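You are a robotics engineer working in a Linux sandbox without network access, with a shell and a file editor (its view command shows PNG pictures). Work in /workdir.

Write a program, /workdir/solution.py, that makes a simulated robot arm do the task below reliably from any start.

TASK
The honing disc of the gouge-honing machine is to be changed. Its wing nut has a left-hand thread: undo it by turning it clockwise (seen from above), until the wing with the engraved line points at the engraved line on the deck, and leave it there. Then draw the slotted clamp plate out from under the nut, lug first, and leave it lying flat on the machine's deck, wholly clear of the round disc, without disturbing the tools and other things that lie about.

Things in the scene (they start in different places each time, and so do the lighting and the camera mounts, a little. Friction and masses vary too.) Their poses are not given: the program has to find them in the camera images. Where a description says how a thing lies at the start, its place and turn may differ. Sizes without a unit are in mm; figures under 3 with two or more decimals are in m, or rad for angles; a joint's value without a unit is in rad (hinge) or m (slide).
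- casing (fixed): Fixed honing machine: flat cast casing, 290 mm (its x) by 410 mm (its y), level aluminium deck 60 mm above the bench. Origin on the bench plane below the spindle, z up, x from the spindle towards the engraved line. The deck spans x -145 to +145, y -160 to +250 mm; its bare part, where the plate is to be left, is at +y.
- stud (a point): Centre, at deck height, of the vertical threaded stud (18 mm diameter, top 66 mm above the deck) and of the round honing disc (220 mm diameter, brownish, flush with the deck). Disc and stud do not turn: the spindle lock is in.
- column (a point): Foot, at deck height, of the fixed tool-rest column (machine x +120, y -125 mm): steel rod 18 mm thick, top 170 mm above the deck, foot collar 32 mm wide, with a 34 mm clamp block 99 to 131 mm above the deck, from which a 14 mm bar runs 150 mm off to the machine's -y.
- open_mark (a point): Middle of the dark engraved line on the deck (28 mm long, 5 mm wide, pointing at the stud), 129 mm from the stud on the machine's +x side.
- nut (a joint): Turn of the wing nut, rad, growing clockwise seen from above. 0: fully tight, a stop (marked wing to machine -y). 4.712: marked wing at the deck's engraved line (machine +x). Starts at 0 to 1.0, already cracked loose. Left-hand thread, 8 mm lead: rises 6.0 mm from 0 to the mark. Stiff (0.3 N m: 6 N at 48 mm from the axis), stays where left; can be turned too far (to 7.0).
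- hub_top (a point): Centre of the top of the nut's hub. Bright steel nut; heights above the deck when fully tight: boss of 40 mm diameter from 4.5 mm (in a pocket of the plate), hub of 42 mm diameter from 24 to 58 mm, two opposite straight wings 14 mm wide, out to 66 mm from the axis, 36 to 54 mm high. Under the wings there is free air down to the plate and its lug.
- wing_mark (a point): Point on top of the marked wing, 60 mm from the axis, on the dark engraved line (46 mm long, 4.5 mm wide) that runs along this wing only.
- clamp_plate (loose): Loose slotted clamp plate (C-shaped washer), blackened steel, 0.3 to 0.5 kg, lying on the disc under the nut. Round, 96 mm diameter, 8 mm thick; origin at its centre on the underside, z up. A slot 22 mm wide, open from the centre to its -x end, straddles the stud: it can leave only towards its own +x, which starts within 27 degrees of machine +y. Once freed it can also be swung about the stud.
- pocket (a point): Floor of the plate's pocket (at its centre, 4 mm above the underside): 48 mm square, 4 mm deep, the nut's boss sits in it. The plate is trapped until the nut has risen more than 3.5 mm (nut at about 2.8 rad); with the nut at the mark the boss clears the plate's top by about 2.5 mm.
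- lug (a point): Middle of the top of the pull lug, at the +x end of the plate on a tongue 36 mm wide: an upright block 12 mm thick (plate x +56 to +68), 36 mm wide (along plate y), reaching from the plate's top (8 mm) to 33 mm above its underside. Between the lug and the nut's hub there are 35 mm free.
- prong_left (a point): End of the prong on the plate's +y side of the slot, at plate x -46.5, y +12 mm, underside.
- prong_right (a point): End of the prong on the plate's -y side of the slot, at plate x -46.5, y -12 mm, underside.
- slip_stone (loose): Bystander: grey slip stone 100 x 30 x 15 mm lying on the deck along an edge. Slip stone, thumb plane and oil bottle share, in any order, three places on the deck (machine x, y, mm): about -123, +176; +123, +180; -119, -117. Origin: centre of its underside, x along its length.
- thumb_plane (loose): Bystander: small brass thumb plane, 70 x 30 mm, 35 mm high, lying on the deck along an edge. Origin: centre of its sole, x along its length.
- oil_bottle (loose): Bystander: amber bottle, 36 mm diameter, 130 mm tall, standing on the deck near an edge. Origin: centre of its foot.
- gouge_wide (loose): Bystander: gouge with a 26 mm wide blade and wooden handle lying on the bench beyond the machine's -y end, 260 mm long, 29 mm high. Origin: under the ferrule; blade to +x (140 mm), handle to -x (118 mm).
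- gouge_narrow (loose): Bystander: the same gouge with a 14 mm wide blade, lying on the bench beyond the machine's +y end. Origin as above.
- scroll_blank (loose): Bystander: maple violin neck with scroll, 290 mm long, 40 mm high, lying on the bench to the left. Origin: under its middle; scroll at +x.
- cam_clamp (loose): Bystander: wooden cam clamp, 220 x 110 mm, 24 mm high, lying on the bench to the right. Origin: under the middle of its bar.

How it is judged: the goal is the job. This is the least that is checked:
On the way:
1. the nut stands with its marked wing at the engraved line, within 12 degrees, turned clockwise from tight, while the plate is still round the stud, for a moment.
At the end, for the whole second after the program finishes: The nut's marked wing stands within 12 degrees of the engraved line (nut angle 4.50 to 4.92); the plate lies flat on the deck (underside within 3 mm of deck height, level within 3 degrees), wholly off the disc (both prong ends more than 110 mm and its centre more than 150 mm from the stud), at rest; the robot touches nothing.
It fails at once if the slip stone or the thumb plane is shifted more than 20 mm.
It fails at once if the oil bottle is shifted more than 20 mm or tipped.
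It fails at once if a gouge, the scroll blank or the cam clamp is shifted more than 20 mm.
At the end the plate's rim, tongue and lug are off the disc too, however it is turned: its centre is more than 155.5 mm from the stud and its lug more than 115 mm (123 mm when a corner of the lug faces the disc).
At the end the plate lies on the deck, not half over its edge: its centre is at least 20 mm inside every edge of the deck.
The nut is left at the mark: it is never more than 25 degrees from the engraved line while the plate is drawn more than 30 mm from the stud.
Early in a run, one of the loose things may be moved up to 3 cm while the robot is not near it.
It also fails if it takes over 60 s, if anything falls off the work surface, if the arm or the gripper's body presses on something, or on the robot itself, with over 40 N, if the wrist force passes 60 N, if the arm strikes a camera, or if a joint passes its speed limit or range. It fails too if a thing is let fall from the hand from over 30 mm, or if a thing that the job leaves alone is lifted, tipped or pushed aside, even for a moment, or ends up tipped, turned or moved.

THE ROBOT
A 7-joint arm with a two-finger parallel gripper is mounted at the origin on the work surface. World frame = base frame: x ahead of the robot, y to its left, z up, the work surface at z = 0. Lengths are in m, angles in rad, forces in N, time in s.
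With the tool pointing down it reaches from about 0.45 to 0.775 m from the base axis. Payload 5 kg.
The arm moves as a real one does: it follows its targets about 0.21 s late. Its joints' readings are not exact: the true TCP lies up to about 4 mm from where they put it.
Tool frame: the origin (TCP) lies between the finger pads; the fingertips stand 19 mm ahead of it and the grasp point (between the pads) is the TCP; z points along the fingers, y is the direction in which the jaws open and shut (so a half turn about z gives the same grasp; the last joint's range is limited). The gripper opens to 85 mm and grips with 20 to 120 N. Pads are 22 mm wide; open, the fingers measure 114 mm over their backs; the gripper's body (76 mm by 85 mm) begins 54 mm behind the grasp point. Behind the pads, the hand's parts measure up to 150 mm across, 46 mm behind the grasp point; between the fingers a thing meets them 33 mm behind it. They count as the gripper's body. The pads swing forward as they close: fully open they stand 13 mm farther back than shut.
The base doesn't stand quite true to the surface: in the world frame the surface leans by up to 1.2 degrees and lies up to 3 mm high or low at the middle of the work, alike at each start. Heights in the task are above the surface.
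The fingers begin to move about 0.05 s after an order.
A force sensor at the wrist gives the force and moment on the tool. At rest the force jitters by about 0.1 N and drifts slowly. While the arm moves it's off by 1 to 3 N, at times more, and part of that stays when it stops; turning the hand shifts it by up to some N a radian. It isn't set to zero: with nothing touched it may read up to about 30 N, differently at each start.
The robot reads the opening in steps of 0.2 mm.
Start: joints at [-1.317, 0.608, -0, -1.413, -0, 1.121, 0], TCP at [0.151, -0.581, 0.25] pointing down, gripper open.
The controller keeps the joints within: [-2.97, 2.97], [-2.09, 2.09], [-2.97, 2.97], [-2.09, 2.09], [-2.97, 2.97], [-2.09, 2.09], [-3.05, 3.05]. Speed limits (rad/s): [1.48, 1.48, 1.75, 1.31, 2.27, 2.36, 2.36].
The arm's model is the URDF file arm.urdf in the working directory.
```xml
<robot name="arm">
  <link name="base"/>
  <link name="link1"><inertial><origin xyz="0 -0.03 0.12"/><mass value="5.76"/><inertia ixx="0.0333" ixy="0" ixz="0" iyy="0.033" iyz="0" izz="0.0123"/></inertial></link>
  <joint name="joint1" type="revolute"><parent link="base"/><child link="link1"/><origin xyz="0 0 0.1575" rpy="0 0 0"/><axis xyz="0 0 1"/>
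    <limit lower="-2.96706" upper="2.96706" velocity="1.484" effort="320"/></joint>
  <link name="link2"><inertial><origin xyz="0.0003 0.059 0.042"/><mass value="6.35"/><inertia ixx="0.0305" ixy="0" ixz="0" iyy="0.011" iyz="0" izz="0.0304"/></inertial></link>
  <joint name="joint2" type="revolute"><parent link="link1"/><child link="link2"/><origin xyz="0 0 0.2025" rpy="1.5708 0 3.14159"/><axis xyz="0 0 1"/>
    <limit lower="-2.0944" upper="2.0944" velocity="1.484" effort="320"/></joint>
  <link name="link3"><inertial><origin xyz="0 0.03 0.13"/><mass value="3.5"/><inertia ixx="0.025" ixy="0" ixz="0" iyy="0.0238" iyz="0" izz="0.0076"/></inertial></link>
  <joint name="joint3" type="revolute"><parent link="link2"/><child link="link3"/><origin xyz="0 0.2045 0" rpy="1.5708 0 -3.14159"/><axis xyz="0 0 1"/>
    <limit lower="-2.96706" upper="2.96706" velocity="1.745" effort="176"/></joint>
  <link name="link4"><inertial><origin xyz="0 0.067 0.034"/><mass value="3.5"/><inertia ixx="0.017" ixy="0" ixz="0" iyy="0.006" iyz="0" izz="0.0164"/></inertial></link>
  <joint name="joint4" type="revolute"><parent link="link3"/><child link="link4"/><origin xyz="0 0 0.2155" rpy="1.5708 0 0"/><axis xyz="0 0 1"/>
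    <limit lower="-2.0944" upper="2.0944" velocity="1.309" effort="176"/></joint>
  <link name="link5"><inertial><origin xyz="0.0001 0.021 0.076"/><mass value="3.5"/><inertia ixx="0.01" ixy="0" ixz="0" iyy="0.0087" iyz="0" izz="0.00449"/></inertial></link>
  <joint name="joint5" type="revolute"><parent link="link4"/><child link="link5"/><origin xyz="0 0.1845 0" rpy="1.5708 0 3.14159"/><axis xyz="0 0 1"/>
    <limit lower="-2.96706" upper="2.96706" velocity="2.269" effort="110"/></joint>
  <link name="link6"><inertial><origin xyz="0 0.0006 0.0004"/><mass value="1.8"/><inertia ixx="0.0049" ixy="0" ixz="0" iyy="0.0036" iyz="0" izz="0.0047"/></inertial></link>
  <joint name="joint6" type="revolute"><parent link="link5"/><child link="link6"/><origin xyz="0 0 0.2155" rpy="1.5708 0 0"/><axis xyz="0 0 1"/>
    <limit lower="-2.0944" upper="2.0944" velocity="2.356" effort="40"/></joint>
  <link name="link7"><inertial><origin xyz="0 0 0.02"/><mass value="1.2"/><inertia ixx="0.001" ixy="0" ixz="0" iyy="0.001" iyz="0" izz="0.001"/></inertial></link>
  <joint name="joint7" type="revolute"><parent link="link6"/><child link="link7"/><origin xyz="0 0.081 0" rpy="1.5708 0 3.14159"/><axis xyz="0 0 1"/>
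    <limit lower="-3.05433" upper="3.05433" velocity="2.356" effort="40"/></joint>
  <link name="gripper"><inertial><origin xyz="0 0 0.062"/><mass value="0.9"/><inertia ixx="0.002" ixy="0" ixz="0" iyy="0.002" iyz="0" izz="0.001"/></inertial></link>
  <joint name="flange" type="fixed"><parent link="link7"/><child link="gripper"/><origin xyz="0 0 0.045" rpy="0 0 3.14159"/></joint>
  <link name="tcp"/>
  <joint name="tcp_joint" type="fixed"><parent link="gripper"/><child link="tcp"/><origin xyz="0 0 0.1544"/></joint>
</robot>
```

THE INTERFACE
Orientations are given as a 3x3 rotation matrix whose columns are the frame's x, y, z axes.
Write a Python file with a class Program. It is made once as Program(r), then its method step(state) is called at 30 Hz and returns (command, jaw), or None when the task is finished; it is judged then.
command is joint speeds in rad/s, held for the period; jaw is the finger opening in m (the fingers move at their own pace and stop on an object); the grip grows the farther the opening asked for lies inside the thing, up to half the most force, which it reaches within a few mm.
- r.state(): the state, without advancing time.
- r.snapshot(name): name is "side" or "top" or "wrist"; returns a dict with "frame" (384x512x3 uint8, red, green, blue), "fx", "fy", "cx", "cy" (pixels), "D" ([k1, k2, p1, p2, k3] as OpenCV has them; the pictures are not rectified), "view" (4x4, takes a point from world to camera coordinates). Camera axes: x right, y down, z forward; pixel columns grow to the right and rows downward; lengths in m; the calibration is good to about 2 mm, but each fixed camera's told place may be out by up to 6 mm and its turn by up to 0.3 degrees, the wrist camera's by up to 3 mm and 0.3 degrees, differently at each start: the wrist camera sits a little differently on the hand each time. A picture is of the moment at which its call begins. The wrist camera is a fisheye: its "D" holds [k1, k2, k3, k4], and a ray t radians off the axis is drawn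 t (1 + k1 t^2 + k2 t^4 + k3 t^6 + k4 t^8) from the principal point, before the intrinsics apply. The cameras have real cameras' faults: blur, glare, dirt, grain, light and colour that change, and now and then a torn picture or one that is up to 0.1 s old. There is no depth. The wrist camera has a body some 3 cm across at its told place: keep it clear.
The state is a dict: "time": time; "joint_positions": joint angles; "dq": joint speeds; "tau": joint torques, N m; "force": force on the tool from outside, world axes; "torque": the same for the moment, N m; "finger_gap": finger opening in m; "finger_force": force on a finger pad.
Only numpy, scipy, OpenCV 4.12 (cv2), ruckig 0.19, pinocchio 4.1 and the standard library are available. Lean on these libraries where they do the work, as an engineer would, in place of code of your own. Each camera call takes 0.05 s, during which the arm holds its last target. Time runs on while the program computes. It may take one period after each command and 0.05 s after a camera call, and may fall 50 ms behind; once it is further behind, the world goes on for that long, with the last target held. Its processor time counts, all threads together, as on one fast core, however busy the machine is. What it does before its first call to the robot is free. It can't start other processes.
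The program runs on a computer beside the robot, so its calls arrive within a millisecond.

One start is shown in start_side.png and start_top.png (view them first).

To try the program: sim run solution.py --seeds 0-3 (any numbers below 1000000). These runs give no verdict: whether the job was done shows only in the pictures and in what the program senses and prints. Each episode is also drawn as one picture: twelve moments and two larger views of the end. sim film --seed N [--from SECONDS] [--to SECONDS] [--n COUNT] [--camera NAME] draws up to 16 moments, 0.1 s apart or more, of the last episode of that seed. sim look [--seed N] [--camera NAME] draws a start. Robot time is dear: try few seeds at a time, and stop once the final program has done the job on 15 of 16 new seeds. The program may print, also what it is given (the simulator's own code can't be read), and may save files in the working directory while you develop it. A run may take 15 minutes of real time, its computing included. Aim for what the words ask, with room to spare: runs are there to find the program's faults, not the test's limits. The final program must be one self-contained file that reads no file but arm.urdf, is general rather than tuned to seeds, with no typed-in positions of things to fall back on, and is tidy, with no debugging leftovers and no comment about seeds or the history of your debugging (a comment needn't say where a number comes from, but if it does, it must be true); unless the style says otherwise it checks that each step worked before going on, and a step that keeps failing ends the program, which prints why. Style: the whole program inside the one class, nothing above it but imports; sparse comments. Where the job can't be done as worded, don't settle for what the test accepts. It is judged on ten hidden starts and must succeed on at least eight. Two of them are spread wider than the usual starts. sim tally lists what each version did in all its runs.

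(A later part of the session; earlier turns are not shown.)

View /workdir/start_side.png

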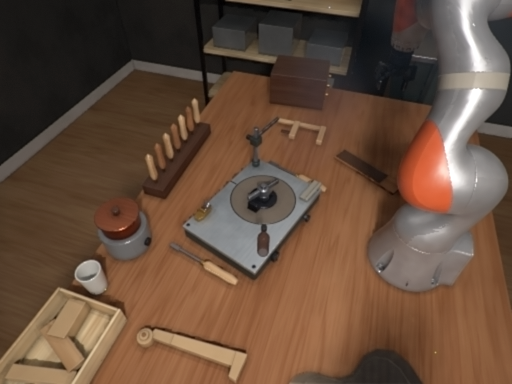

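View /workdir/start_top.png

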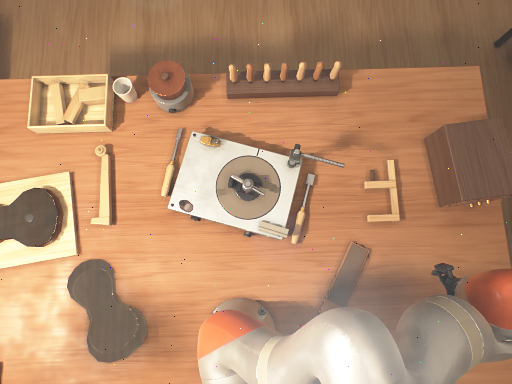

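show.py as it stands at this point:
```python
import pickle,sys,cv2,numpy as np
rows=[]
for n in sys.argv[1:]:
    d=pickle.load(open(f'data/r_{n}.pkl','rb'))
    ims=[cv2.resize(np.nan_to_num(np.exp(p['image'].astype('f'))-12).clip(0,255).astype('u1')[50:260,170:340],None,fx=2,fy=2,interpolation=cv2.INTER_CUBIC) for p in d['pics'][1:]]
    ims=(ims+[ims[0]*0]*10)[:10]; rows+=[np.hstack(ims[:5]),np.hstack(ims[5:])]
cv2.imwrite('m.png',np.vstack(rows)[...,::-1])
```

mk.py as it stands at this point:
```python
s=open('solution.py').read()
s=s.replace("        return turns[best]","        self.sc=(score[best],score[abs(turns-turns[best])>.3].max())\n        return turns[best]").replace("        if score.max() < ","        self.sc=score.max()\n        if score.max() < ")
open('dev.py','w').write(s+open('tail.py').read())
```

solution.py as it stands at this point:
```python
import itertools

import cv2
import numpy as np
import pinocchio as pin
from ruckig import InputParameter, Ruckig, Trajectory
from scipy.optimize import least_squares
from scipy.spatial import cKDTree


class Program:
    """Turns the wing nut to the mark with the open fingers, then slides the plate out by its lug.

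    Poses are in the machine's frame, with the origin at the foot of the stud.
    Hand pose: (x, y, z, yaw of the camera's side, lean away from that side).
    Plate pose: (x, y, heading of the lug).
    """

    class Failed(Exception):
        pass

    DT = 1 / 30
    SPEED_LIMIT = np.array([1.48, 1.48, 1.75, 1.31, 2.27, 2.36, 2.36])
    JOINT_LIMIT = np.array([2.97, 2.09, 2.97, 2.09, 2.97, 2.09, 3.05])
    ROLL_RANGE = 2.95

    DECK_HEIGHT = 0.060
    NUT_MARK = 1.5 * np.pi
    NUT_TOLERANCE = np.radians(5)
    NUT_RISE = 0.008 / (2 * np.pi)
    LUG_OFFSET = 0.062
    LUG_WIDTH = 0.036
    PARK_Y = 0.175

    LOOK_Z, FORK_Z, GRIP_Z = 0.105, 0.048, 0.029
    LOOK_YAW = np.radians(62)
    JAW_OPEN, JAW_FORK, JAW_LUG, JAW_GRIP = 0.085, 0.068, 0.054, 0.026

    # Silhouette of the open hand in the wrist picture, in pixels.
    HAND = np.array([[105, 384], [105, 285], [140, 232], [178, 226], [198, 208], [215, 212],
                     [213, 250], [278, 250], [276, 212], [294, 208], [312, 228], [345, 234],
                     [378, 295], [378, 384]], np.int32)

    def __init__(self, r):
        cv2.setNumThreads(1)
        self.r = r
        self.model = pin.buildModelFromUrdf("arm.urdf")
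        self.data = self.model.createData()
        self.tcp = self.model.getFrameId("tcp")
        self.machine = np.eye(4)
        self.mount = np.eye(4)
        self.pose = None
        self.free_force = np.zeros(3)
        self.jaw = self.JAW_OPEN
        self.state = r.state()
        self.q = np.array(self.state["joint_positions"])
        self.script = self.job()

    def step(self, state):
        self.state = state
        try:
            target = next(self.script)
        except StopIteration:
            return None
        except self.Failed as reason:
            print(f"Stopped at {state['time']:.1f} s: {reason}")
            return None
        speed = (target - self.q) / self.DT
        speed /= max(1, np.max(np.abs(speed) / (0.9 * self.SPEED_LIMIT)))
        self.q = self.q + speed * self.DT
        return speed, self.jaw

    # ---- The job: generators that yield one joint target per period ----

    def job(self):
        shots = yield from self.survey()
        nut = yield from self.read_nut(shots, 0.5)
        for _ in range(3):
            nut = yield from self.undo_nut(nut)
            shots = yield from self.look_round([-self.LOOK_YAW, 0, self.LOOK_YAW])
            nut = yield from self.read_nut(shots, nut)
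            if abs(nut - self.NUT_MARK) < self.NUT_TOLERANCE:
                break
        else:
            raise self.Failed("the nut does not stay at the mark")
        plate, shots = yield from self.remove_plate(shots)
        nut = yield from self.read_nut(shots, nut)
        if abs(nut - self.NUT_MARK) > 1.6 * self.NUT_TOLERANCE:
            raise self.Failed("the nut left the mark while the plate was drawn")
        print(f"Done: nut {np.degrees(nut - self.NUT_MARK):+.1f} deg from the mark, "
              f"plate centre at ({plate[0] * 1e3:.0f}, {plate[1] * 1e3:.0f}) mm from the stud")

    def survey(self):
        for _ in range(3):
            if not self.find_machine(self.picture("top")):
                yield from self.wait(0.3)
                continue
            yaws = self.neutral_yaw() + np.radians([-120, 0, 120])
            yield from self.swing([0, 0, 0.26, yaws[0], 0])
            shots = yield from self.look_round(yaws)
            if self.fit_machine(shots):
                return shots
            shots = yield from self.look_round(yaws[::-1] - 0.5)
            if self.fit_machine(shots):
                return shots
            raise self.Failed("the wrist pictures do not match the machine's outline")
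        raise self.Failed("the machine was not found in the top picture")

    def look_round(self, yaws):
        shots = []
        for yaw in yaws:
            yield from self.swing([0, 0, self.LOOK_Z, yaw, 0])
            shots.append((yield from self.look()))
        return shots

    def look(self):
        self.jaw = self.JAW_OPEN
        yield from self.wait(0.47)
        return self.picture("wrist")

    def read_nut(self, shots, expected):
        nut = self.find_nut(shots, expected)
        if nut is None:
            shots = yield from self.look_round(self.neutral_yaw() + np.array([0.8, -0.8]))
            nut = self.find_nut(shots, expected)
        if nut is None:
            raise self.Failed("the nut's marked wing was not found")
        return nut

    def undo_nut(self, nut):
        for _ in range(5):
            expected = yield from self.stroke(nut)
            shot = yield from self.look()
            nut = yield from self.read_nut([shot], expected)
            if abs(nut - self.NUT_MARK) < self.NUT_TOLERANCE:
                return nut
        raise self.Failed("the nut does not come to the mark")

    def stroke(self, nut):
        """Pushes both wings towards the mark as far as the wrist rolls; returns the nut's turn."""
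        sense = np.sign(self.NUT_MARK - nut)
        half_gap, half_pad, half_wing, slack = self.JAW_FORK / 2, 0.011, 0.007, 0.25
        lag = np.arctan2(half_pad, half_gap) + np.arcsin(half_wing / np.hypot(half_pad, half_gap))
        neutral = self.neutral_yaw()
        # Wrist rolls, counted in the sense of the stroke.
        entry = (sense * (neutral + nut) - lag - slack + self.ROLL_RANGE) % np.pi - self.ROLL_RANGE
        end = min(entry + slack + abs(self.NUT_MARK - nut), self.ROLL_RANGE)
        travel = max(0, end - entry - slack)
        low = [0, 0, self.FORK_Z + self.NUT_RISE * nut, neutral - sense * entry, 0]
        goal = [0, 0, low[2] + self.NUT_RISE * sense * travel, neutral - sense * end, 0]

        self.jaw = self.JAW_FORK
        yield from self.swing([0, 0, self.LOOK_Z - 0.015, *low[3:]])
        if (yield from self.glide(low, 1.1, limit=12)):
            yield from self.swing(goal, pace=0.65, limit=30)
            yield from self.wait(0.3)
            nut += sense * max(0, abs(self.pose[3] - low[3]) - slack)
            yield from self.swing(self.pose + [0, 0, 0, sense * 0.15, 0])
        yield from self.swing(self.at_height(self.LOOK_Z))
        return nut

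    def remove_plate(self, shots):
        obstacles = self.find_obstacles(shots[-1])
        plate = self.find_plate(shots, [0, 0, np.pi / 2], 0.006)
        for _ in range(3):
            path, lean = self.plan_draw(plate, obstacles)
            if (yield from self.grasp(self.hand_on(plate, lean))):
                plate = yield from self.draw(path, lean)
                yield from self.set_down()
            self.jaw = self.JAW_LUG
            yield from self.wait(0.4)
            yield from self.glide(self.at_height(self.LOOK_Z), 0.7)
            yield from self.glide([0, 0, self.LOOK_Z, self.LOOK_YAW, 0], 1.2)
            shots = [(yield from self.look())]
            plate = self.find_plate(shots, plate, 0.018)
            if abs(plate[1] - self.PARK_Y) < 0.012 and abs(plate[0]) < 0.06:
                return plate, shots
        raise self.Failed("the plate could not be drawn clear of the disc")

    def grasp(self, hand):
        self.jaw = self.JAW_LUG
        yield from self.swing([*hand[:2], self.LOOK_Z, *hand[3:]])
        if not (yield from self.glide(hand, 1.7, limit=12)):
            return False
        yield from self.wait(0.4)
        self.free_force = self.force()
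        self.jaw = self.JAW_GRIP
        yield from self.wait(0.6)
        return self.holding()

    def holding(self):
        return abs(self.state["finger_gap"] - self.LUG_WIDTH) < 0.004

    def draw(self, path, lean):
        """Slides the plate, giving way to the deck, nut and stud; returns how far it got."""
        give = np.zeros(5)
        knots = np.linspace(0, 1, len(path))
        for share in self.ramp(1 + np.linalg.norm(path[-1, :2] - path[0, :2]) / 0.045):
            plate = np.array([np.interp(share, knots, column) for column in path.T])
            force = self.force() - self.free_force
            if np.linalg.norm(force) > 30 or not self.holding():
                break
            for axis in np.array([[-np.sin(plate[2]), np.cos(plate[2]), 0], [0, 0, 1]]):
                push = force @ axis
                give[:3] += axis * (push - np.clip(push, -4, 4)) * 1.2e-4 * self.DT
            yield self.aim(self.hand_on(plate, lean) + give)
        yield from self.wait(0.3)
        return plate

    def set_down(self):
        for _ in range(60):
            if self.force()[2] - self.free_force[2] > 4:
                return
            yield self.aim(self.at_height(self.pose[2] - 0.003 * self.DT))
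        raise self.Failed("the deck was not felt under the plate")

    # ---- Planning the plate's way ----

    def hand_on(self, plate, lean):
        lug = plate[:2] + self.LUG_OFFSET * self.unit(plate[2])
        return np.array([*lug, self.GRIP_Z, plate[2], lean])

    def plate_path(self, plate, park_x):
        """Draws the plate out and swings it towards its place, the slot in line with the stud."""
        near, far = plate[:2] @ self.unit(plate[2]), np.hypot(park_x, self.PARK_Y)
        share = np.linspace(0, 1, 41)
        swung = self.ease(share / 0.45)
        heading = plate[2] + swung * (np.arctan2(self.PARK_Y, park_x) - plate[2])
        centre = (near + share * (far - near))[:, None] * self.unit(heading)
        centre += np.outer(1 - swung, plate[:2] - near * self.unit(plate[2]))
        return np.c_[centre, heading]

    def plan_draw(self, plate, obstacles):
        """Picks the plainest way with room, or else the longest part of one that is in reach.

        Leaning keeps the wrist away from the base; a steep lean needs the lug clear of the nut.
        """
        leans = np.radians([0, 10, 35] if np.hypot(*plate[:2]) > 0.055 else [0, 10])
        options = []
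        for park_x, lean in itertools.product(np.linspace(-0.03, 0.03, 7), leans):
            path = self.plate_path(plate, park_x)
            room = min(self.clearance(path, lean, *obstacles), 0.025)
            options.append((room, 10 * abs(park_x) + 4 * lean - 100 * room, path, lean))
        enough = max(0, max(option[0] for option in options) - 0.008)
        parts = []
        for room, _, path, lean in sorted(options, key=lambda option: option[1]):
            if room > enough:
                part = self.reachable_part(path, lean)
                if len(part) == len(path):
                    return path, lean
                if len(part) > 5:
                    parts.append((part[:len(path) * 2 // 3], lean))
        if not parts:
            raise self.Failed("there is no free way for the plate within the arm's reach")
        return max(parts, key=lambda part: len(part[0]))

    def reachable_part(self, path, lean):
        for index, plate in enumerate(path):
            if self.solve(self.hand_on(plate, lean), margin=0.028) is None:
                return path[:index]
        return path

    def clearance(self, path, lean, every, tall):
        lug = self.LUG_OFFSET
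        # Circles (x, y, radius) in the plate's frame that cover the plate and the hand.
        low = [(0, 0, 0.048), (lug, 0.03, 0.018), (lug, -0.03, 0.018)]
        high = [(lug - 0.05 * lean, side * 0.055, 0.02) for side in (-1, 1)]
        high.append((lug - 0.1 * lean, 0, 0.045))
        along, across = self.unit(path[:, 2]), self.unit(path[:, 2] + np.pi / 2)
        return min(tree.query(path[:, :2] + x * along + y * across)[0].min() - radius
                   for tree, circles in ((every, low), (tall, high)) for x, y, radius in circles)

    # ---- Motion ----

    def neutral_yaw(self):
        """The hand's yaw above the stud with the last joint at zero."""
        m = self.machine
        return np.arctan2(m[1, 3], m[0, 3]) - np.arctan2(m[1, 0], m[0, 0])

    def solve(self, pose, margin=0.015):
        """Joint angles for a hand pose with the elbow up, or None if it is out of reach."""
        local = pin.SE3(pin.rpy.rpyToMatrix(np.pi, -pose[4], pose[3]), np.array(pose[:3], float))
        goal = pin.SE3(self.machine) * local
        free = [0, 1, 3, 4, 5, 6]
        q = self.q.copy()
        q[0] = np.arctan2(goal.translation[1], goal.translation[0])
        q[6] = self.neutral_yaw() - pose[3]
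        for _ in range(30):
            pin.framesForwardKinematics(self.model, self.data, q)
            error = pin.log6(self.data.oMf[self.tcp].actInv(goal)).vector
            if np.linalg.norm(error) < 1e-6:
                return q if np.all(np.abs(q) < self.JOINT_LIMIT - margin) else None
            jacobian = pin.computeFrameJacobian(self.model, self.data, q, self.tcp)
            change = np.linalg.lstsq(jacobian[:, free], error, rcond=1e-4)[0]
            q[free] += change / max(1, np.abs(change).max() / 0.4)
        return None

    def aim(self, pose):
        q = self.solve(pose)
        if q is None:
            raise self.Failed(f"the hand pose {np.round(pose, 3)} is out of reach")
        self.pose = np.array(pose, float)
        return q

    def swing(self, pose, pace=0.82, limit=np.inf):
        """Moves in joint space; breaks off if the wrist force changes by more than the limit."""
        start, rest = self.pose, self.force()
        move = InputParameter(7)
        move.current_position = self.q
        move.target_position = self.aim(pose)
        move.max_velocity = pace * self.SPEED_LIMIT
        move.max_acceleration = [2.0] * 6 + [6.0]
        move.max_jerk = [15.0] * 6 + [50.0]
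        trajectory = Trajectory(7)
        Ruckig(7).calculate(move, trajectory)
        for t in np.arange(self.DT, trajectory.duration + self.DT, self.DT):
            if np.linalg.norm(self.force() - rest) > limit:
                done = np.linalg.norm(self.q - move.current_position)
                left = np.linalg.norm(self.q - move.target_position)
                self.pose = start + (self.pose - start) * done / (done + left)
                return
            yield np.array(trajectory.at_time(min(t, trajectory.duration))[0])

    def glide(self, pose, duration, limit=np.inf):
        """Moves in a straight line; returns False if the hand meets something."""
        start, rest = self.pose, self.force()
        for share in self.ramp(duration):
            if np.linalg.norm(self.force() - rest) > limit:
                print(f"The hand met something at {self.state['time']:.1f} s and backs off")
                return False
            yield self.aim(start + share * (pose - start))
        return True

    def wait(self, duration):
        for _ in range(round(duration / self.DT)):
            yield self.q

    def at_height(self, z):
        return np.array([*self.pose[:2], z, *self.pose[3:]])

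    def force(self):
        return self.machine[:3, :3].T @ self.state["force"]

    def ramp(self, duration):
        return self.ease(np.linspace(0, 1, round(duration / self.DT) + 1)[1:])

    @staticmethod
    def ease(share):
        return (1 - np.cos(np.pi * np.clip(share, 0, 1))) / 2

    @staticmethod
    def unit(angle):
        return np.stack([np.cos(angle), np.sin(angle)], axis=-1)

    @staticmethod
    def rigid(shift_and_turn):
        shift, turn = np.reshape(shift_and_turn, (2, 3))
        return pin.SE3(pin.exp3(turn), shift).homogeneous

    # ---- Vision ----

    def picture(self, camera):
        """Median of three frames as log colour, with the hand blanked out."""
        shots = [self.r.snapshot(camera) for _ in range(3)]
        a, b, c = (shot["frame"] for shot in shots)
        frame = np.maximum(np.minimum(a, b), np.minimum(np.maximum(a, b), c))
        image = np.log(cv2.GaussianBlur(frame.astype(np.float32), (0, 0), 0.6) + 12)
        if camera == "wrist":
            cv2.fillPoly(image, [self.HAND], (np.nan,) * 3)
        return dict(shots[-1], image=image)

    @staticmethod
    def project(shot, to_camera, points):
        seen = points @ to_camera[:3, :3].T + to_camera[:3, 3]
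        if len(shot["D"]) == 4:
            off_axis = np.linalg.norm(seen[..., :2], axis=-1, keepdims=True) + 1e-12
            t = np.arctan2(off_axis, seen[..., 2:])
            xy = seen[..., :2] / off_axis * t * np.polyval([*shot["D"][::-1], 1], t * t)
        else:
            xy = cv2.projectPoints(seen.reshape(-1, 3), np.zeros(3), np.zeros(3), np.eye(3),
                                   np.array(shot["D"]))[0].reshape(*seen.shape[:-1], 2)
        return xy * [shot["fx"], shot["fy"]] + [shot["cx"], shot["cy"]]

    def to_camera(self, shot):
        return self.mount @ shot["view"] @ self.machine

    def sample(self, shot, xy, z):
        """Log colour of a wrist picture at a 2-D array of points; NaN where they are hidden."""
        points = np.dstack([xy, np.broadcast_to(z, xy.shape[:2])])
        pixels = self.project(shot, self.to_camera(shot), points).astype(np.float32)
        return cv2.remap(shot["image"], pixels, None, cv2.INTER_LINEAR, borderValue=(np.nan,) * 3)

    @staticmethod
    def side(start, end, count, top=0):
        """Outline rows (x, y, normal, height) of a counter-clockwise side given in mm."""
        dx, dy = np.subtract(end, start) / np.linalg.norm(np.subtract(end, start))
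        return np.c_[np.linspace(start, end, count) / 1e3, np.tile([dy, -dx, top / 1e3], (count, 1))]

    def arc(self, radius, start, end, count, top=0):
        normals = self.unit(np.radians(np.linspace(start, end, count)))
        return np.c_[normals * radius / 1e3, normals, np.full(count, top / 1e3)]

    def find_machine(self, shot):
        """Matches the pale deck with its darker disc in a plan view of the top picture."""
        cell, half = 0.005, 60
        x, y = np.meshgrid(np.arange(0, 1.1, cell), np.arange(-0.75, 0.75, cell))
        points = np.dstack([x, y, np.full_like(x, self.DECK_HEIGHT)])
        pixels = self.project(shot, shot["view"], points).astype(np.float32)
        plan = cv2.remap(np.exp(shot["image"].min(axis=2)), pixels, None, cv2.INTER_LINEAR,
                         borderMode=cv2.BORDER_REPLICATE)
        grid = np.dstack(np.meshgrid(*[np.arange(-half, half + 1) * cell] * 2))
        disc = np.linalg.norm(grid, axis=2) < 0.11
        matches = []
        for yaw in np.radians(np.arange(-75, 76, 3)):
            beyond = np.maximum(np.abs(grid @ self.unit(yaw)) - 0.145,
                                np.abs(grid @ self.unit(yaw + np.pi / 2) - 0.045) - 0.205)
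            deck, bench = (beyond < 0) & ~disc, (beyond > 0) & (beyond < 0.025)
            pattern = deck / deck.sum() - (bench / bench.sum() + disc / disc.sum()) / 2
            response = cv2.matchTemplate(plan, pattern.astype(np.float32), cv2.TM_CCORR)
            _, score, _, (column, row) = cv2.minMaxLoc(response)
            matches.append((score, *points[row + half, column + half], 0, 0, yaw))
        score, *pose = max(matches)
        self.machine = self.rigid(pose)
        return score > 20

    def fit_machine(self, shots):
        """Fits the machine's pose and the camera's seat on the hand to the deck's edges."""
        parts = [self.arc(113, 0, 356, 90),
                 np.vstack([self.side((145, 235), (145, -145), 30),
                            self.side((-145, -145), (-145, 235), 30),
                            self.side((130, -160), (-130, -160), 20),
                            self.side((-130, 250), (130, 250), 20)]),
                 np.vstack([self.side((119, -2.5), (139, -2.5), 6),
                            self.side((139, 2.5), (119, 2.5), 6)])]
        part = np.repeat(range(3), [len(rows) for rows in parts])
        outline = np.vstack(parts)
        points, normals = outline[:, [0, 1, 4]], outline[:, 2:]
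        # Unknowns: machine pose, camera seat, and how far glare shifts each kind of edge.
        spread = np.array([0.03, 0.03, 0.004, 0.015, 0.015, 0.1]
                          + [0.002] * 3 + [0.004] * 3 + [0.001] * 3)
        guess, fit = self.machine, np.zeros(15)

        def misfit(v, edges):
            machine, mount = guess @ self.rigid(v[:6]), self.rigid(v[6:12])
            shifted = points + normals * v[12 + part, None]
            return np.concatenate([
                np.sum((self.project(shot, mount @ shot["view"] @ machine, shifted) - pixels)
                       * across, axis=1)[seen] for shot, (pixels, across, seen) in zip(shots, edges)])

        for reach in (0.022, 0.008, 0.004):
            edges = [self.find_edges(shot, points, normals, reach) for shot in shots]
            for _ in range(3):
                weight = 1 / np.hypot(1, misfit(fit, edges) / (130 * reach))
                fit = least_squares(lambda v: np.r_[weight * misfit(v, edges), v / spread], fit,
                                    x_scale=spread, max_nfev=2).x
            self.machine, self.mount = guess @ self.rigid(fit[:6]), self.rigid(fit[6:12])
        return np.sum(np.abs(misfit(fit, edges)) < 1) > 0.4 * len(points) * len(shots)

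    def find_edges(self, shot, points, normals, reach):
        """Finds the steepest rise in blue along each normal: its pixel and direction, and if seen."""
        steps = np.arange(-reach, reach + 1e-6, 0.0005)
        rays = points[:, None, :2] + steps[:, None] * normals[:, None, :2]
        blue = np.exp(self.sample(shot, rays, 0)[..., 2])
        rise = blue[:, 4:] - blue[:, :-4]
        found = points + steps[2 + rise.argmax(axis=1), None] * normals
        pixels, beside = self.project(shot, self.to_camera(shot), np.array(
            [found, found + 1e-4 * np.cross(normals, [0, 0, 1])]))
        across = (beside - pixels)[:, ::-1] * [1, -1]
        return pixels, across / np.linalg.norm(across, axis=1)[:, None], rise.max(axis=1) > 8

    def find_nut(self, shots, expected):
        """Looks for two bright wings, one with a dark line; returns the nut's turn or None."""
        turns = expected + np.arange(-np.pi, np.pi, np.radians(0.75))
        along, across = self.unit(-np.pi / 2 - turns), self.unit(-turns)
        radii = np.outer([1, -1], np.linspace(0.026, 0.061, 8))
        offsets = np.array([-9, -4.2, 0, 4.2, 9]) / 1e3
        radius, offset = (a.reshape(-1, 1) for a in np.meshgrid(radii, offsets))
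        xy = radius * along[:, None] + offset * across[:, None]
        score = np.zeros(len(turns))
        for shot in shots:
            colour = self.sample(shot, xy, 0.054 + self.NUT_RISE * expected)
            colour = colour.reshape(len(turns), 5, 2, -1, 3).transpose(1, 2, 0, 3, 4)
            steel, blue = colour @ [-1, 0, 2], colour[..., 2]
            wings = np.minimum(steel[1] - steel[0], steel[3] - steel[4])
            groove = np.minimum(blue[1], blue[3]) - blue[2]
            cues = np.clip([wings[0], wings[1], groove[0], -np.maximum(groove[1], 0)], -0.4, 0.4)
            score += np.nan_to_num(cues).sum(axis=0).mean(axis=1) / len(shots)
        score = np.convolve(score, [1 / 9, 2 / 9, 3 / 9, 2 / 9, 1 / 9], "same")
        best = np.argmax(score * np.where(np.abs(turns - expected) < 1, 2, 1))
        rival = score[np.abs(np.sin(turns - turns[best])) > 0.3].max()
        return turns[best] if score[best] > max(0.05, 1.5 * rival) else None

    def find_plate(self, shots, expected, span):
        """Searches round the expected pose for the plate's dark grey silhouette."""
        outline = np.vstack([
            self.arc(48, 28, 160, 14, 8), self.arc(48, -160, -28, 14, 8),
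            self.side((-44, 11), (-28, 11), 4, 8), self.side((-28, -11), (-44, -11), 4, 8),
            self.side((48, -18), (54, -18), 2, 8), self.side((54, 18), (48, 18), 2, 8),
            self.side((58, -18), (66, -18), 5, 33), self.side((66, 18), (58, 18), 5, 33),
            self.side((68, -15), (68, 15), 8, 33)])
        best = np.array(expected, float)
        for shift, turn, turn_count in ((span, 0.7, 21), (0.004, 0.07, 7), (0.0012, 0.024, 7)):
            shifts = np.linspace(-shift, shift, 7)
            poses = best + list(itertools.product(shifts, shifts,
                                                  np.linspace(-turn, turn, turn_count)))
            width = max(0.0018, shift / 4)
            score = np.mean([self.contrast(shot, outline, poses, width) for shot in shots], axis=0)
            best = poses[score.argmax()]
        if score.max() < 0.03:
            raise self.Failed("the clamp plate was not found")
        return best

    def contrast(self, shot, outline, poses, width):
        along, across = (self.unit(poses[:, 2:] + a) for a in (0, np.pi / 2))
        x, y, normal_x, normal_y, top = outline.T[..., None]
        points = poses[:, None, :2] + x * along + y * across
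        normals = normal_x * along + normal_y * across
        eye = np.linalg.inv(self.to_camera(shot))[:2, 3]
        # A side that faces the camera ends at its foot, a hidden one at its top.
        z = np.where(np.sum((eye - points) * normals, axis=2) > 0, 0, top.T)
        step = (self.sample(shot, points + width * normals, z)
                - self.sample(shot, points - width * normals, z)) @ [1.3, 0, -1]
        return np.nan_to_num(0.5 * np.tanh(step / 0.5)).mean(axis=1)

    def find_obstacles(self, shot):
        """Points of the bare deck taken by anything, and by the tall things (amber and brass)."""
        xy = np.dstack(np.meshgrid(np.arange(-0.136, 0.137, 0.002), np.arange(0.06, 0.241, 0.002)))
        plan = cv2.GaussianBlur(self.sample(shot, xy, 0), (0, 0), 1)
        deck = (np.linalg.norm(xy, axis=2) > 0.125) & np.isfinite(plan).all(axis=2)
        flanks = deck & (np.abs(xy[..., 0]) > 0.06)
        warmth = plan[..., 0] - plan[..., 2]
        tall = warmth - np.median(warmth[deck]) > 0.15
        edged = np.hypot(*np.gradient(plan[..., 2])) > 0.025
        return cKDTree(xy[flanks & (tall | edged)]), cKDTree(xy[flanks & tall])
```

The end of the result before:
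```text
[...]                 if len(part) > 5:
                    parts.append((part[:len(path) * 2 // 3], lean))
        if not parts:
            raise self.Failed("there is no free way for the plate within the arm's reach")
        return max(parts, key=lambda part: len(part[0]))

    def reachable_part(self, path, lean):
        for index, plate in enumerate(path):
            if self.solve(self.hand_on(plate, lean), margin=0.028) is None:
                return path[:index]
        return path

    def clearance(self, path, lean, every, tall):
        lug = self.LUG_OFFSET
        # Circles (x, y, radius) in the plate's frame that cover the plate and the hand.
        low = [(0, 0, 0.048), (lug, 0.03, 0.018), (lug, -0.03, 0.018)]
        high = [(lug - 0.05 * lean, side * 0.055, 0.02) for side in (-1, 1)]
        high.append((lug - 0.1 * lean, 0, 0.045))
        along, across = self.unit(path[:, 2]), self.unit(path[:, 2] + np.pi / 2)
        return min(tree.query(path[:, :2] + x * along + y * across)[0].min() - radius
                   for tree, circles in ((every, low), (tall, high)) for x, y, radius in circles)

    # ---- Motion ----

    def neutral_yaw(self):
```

```bash
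cd /workdir; python3 mk.py; cat >> dev.py <<'E'
    def grasp(s,h):
        s.n=getattr(s,'n',0)+1
        if s.n==2: raise s.Failed('dev stop')
        return (yield from super().grasp(h))
E
sim run dev.py --seeds 110-111 | tee o.txt; python3 show.py $(awk '$1=="id"{print $2}' o.txt)
```

View /workdir/m.png

```text
seed 110: ran (32.57 s, 0.05 s of it while the program computed)
  peaks (forces smoothed over 0.04 s; joint_speed as a share of its limit): {'wrist_N': 13.42, 'joint_speed': 0.82}
  printed:
    7.7 machine True [550.9 -53.7  60.1] [ 0.4 -0.5 -9.7] [-0.   1.5  0.5]
    7.7 nut exp 28.6 got 53.4 [0.26 0.05]
    14.7 nut exp 270.0 got 268.5 [0.29 0.12]
    19.1 nut exp 268.5 got 269.3 [0.4  0.13]
    19.1 plate [ 0.  0. 90.] [ -0.4   0.  112.7] 0.11
    19.1 plan [  0. 175.  90.] 0.0 room 0.037
    28.1 draw F [-1.9 -2.4 -2.3] [ 0.9  0.1 10.9] end [ 0.4 -0.5 -1.9] gap 34.6 34.6 z 29.3
    28.4 down z 28.5
    31.1 plate [  0. 175.  90.] [  5.2 156.1 125.6] 0.1
    31.1 plan [  0. 175.  90.] 0.0 room 0.028
    Stopped at 31.1 s: dev stop
    id 47644
seed 111: ran (37.56 s, 0.06 s of it while the program computed)
  peaks (forces smoothed over 0.04 s; joint_speed as a share of its limit): {'wrist_N': 15.59, 'joint_speed': 0.82}
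  printed:
    7.5 machine True [ 432.8 -148.3   57.3] [ 0.3 -0.9  7. ] [-0.1  1.3  1.1]
    7.5 nut exp 28.6 got 44.4 [0.57 0.09]
    14.6 nut exp 224.2 got 223.4 [ 0.42 -0.  ]
    20.9 nut exp 270.0 got 269.3 [0.67 0.28]
    25.4 nut exp 269.3 got 268.5 [0.43 0.04]
    25.4 plate [ 0.  0. 90.] [-0.4 -0.9 76.2] 0.14
    25.4 plan [  6. 105.  87.] 0.17 room 0.024
    32.8 draw F [-3.4 -2.4 -3.9] [ 0.5  0.2 15.6] end [-0.2 -0.1 -3.6] gap 34.6 34.8 z 29.3
    33.3 down z 27.6
    36.1 plate [  6.  104.6  86.7] [  6.9 106.3  86.3] 0.14
    36.1 plan [  0. 175.  90.] 0.61 room 0.026
    Stopped at 36.1 s: dev stop
    id 22408
seed 110 drawn, picture: /workdir/pics/film_52_110.png
seed 111 drawn, picture: /workdir/pics/film_52_111.png
2 run
```

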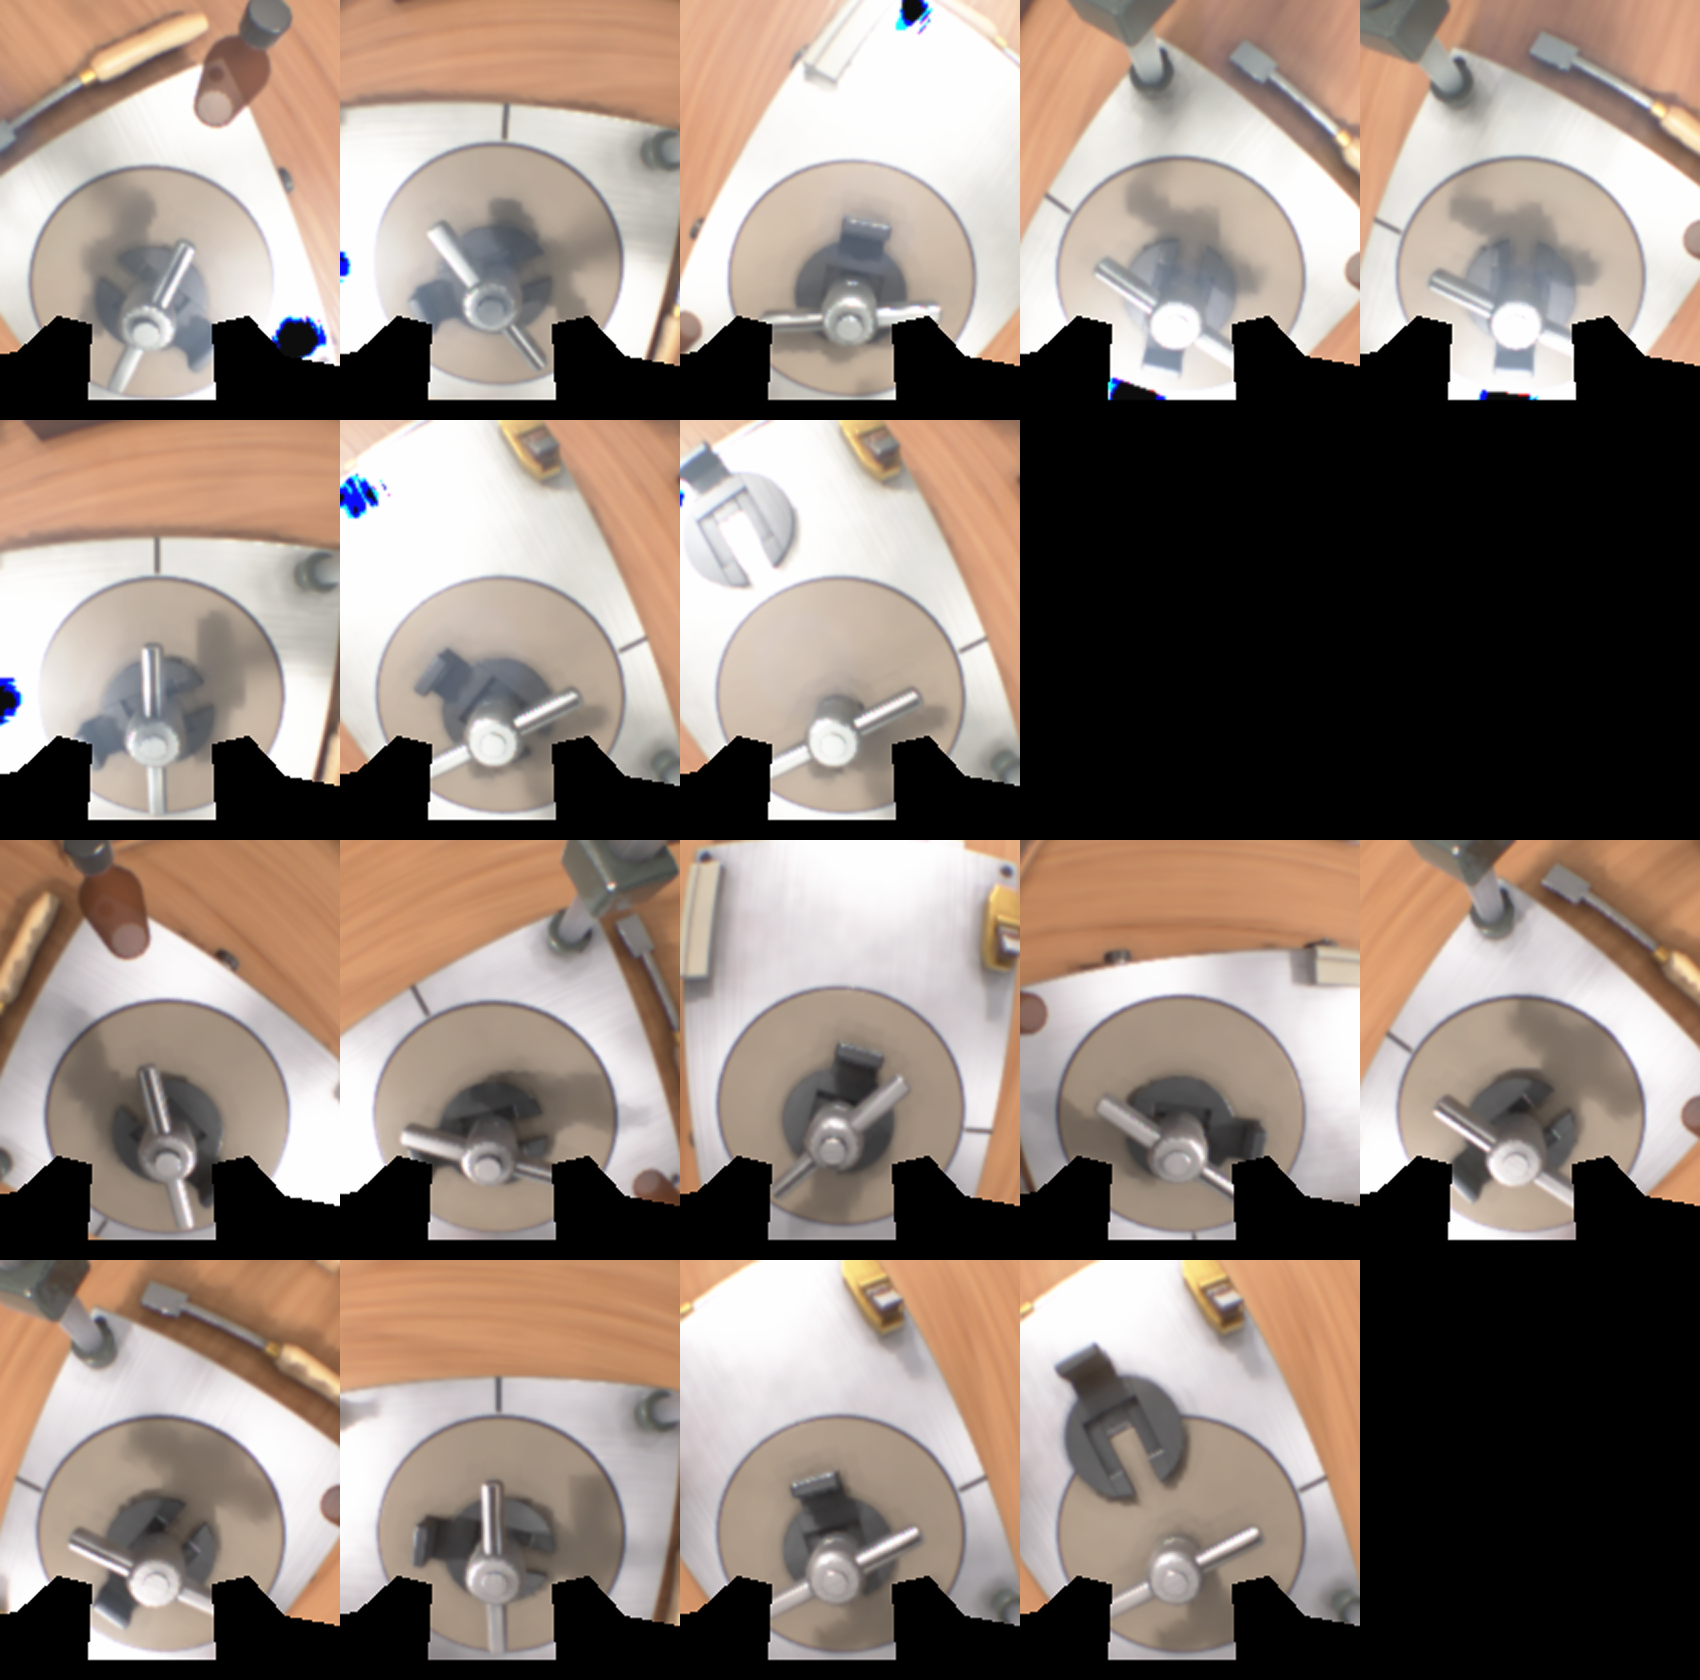

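```bash
cd /workdir; cp solution.py v7.py; cat > ed.py <<'E'
s=open('v7.py').read()
def between(a,b,new):
    global s
    i=s.index(a); j=s.index(b,i); s=s[:i]+new+s[j:]
def rep(a,b):
    global s
    assert s.count(a)==1,a
    s=s.replace(a,b)
between("    def survey","    def look_round",'''    def survey(self):
        if not any(self.find_machine(self.picture("top")) for _ in range(3)):
            raise self.Failed("the machine was not found in the top picture")
        yaws = self.neutral_yaw() + np.radians([-120, 0, 120])
        yield from self.swing([0, 0, self.ARRIVE_Z, yaws[0], 0])
        for views in (yaws, yaws[::-1] - 0.5):
            shots = yield from self.look_round(views)
            if self.fit_machine(shots):
                return shots
        raise self.Failed("the wrist pictures do not match the machine's outline")

''')
between("    def remove_plate","        yield from self.wait(0.4)\n        self.free_force",'''    def remove_plate(self, shots):
        obstacles = self.find_obstacles(shots[-1])
        plate = self.find_plate(shots, [0, 0, np.pi / 2], 0.006, 0.7)
        if plate is None:
            raise self.Failed("the clamp plate was not found under the nut")
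        for _ in range(3):
            path, lean = self.plan_draw(plate, obstacles)
            if (yield from self.grasp(plate, lean)):
                plate = yield from self.draw(path, lean)
                yield from self.set_down()
            if self.jaw != self.JAW_LUG:
                self.jaw = self.JAW_LUG
                yield from self.wait(0.4)
            yield from self.glide(self.at_height(self.HOVER_Z), 0.7)
            plate, shots = yield from self.read_plate(plate)
            if abs(plate[1] - self.PARK_Y) < 0.012 and abs(plate[0]) < 0.06:
                return plate, shots
        raise self.Failed("the plate could not be drawn clear of the disc")

    def read_plate(self, expected):
        """One view may confirm where the plate was left; it takes three to say otherwise."""
        shots = yield from self.look_round([self.LOOK_YAW])
        plate = self.find_plate(shots, expected, 0.015, 0.25)
        if plate is None or np.any(np.abs(plate - expected) > [0.005, 0.005, 0.06]):
            shots += yield from self.look_round([np.pi - self.LOOK_YAW, 0])
            plate = self.find_plate(shots, expected, 0.015, 0.25)
        if plate is None:
            raise self.Failed("the clamp plate is not where the hand left it")
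        return plate, shots

    def grasp(self, plate, lean):
        self.jaw = self.JAW_LUG
        yield from self.swing(self.hand_on(plate, lean, self.HOVER_Z))
        for z, duration in ((self.GRIP_Z + 0.025, 0.7), (self.GRIP_Z, 2.0)):
            if not (yield from self.glide(self.at_height(z), duration, limit=10)):
                return False
''')
rep("        for share in self.ramp(1 + np.linalg.norm(path[-1, :2] - path[0, :2]) / 0.045):",
"        change = path[-1] - path[0]\n        for share in self.ramp(0.8 + np.hypot(*change[:2]) / 0.045 + abs(change[2]) / 0.7):")
between("    def hand_on","    def clearance",'''    def hand_on(self, plate, lean, z=GRIP_Z):
        lug = plate[:2] + self.LUG_OFFSET * self.unit(plate[2])
        return np.array([*lug, z, plate[2], lean])

    def plate_path(self, plate, goal):
        """Draws the plate out and swings it towards the goal, the slot in line with the stud."""
        near = plate[:2] @ self.unit(plate[2])
        share = np.linspace(0, 1, 41)
        swung = self.ease(share / 0.45)
        heading = plate[2] + swung * (np.arctan2(goal[1], goal[0]) - plate[2])
        centre = (near + share * (np.hypot(*goal) - near))[:, None] * self.unit(heading)
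        centre += np.outer(1 - swung, plate[:2] - near * self.unit(plate[2]))
        return np.c_[centre, heading]

    def plan_draw(self, plate, obstacles):
        """Leaning keeps the wrist away from the base, but a steep lean needs the lug clear of the
        nut: if the bare deck is out of reach, the plate goes half way and is gripped again."""
        places = [(x, self.PARK_Y) for x in np.linspace(-0.03, 0.03, 7)]
        if np.hypot(*plate[:2]) > 0.075:
            plan = self.best_way(plate, places, [0, 10, 35, 48], obstacles)
        else:
            half_way = 0.085 * self.unit(np.radians([90, 78, 66]))
            plan = (self.best_way(plate, places, [0, 10], obstacles)
                    or self.best_way(plate, half_way, [0, 10], obstacles))
        if plan is None:
            raise self.Failed("there is no free way for the plate within the arm's reach")
        return plan

    def best_way(self, plate, goals, leans_deg, obstacles):
        options = []
        for goal, lean in itertools.product(goals, np.radians(leans_deg)):
            path = self.plate_path(plate, goal)
            room = min(self.clearance(path, lean, *obstacles), 0.025)
            options.append((room, 10 * abs(goal[0]) + 4 * lean - 100 * room, path, lean))
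        enough = max(0, max(option[0] for option in options) - 0.008)
        for room, _, path, lean in sorted(options, key=lambda option: option[1]):
            poses = [self.hand_on(point, lean) for point in path[::-4]]
            poses += [self.hand_on(point, lean, self.HOVER_Z) for point in path[[0, -1]]]
            if room > enough and all(self.solve(pose, 0.028) is not None for pose in poses):
                return path, lean
        return None

''')
rep("    LOOK_Z, FORK_Z, GRIP_Z = 0.105,","    ARRIVE_Z, HOVER_Z, LOOK_Z, FORK_Z, GRIP_Z = 0.26, 0.125, 0.105,")
rep("""        image = np.log(cv2.Gauss""","""        # The brightest glints come out black or in pure colours: make them white again.
        void = (frame.min(axis=2) < 25).astype(np.uint8)
        lurid = cv2.blur((np.ptp(frame, axis=2) > 200).astype(np.float32), (5, 5)) > 0.1
        burnt = lurid | (void & cv2.dilate(lurid.astype(np.uint8), np.ones((25, 25))))
        frame[cv2.dilate(burnt, np.ones((5, 5))) > 0] = 255
        image = np.log(cv2.Gauss""")
between("    def find_plate",'        outline = np.vstack([\n            self.arc(48','''    def find_plate(self, shots, expected, max_shift, max_turn):
        """Searches round the expected pose for the plate's silhouette; returns its pose or None."""
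''')
rep("((span, 0.7, 21)","((max_shift, max_turn, 21)")
between("        if score.max() < 0.03","    def contrast","        return best if score.max() > 0.15 else None\n\n")
between("        step = (self.sample","    def find_obstacles",'''        step = (self.sample(shot, points + width * normals, z)
                - self.sample(shot, points - width * normals, z))
        # The plate is bluer than the disc and darker than the deck.
        on_disc = np.linalg.norm(points, axis=2) < 0.11
        step = np.where(on_disc, step @ [1.3, 0, -1], step[..., 0])
        return np.nan_to_num(np.tanh(step / 0.2)).mean(axis=1)

''')
open('solution.py','w').write(s)
E
python3 ed.py
cat > mk.py <<'E'
s=open('solution.py').read()
s=s.replace("        return turns[best]","        self.sc=(score[best],rival)\n        return turns[best]").replace("        return best if","        self.sc=score.max()\n        return best if")
open('dev.py','w').write(s+open('tail.py').read())
E
cat > off2.py <<'E'
import pickle,glob,time
from mk import s as src
exec(src)
np.set_printoptions(suppress=True,linewidth=200,precision=1)
class R:
    def state(s): return dict(joint_positions=[-1.317,.608,0,-1.413,0,1.121,0],force=np.zeros(3))
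    def snapshot(s,n): return s.s
def pic(p,s): p.r.s=s; return p.picture('wrist')
U=[1e3,1e3,57.3]; obs=[]; ims=[]
def fp(p,*a):
    r=p.find_plate(*a); return (None if r is None else r*U),round(float(p.sc),2)
for f in sorted(glob.glob('data/r_*')):
    d=pickle.load(open(f,'rb')); p=Program(R()); p.machine=d['machine']; p.mount=d['mount']
    t=time.process_time(); sh=[pic(p,s) for s in d['pics'][1:]]; t=(time.process_time()-t)/len(sh)
    k=-2 if ('89568' in f or '15904' in f) else -1
    e=[.006,.105,1.51] if '22408' in f else [0,.175,np.pi/2]
    print(f,round(t,3),fp(p,sh[k-3:k],[0,0,np.pi/2],.006,.7),fp(p,sh[:3],[0,0,np.pi/2],.006,.7),'end',fp(p,sh[-1:],e,.015,.25),'absent',fp(p,sh[k-1:k],[0,.175,np.pi/2],.015,.25),[round(float(np.degrees(p.find_nut([s],4.7) or 0))) for s in sh[-4:]])
    obs.append(p.find_obstacles(sh[k-1])); print('   room',round(p.clearance(p.plate_path(np.array([0,0,1.57]),(0,.175)),0,*obs[-1]),3))
    if '47644' in f: cv2.imwrite('m.png',np.vstack([np.hstack([s['frame'],np.nan_to_num(np.exp(s['image'])-12).clip(0,255).astype('u1')]) for s in (sh[0],sh[-2],sh[-1])])[...,::-1])
for r in (.43,.44,.45,.47,.5,.53):
    out=[]
    for diff in (10,20,30,40,50,60):
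        p.machine=p.rigid([r,0,.058,0.005,-.012,np.radians(diff)]); k=[]
        for ob,h in zip(obs,(70,90,100,115)):
            try:
                if p.solve([0,0,.048,0,0]) is None: raise Program.Failed
                path=[np.array([0,0,np.radians(h)])]
                for n in range(1,3):
                    path,lean=p.plan_draw(path[-1],ob)
                    if path[-1][1]>.17: break
                k.append('%2d'%round(np.degrees(lean)))
            except Program.Failed: k.append('--')
        out.append(','.join(k))
    print(r,' | '.join(out))
p.machine=p.rigid([.47,0,.058,0.005,-.012,.3])
for lean in (0,35,48):
  for s_,h in ((.085,66),(.175,90)):
    a=p.solve([0,0,p.LOOK_Z,p.LOOK_YAW,0]); b=p.solve(p.hand_on(np.array([*s_*p.unit(np.radians(h)),np.radians(h)]),np.radians(lean),p.HOVER_Z)); P=[]
    for u in np.linspace(0,1,30):
        pin.framesForwardKinematics(p.model,p.data,a+u*(b-a)); P.append((np.linalg.inv(p.machine)@p.data.oMf[p.tcp].homogeneous)[:3,3]*1e3)
    P=np.array(P); print(lean,s_,'min z',P[:,2].min().round(),'near nut',P[P[:,1]<45,2].min().round(),'x',P[:,0].min().round(),P[:,0].max().round())
E
OMP_NUM_THREADS=1 python3 off2.py
```

View /workdir/m.png

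```text
data/r_15904.pkl 0.015 (array([-0.4,  0. , 66.4]), 0.61) (array([-0.4, -0.4, 67.3]), 0.59) end (array([  0.9, 175. ,  89.5]), 0.92) absent (array([-11. , 165.9, 101.7]), 0.16) [269, 270, 270, 270]
   room 0.033
data/r_22408.pkl 0.015 (array([-0.4, -0.9, 76.2]), 0.57) (array([-0.4,  0. , 77.1]), 0.5) end (array([  6.5, 105.4,  86.2]), 0.85) absent (None, 0.08) [269, 269, 269, 269]
   room 0.033
data/r_47644.pkl 0.015 (array([ -0.4,   0. , 112.7]), 0.45) (array([ -0.4,   0.4, 113.2]), 0.48) end (array([  1.4, 175.2,  90.1]), 0.5) absent (None, 0.01) [269, 269, 269, 269]
   room 0.037
data/r_60126.pkl 0.015 (array([ 0. , -0.4, 92.2]), 0.37) (array([ 0. , -0.4, 93.1]), 0.37) end (array([ 11.7, 179. ,  86.2]), 0.74) absent (None, 0.11) [270, 270, 269, 270]
   room 0.043
data/r_75271.pkl 0.015 (array([-0.8, -0.4, 88.2]), 0.52) (array([ 0. , -0.8, 88.2]), 0.51) end (array([ -9.2, 180. ,  92.9]), 0.88) absent (array([  5. , 174.6, 104.8]), 0.19) [269, 269, 270, 271]
   room 0.012
data/r_89568.pkl 0.015 (array([ -0.4,  -0.4, 108.7]), 0.51) (array([  0.4,  -0.8, 109.6]), 0.55) end (array([  2.3, 170. ,  90. ]), 0.73) absent (None, 0.13) [270, 270, 270, 270]
   room 0.035
0.43  0,--,--,-- | --,--,--,-- | --,--,--,-- | --,--,--,-- | --,--,--,-- | --,--,--,--
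0.44  0, 0,10, 0 |  0,--,35, 0 | --,--,--,-- | --,--,--,-- | --,--,--,-- | --,--,--,--
0.45  0, 0, 0,10 |  0, 0,10,10 | 48,--,48,35 | --,--,--,-- | --,--,--,-- | --,--,--,--
0.47  0, 0, 0, 0 |  0, 0, 0,10 | 35,35,35,10 | 35,--,35,35 | --,--,--,-- | --,--,--,--
0.5  0, 0, 0, 0 |  0, 0, 0, 0 |  0, 0, 0, 0 | 35,35,35,10 | 35,35,35,35 | 35,--,35,--
0.53  0, 0, 0, 0 |  0, 0, 0, 0 |  0, 0, 0, 0 |  0, 0, 0, 0 | 35,35,35,35 | 35,35,35,--
0 0.085 min z 105.0 near nut 105.0 x -0.0 60.0
0 0.175 min z 105.0 near nut 105.0 x -0.0 16.0
35 0.085 min z 101.0 near nut 101.0 x -0.0 60.0
35 0.175 min z 100.0 near nut 101.0 x -5.0 0.0
48 0.085 min z 92.0 near nut 93.0 x -8.0 60.0
48 0.175 min z 91.0 near nut 95.0 x -21.0 0.0
```

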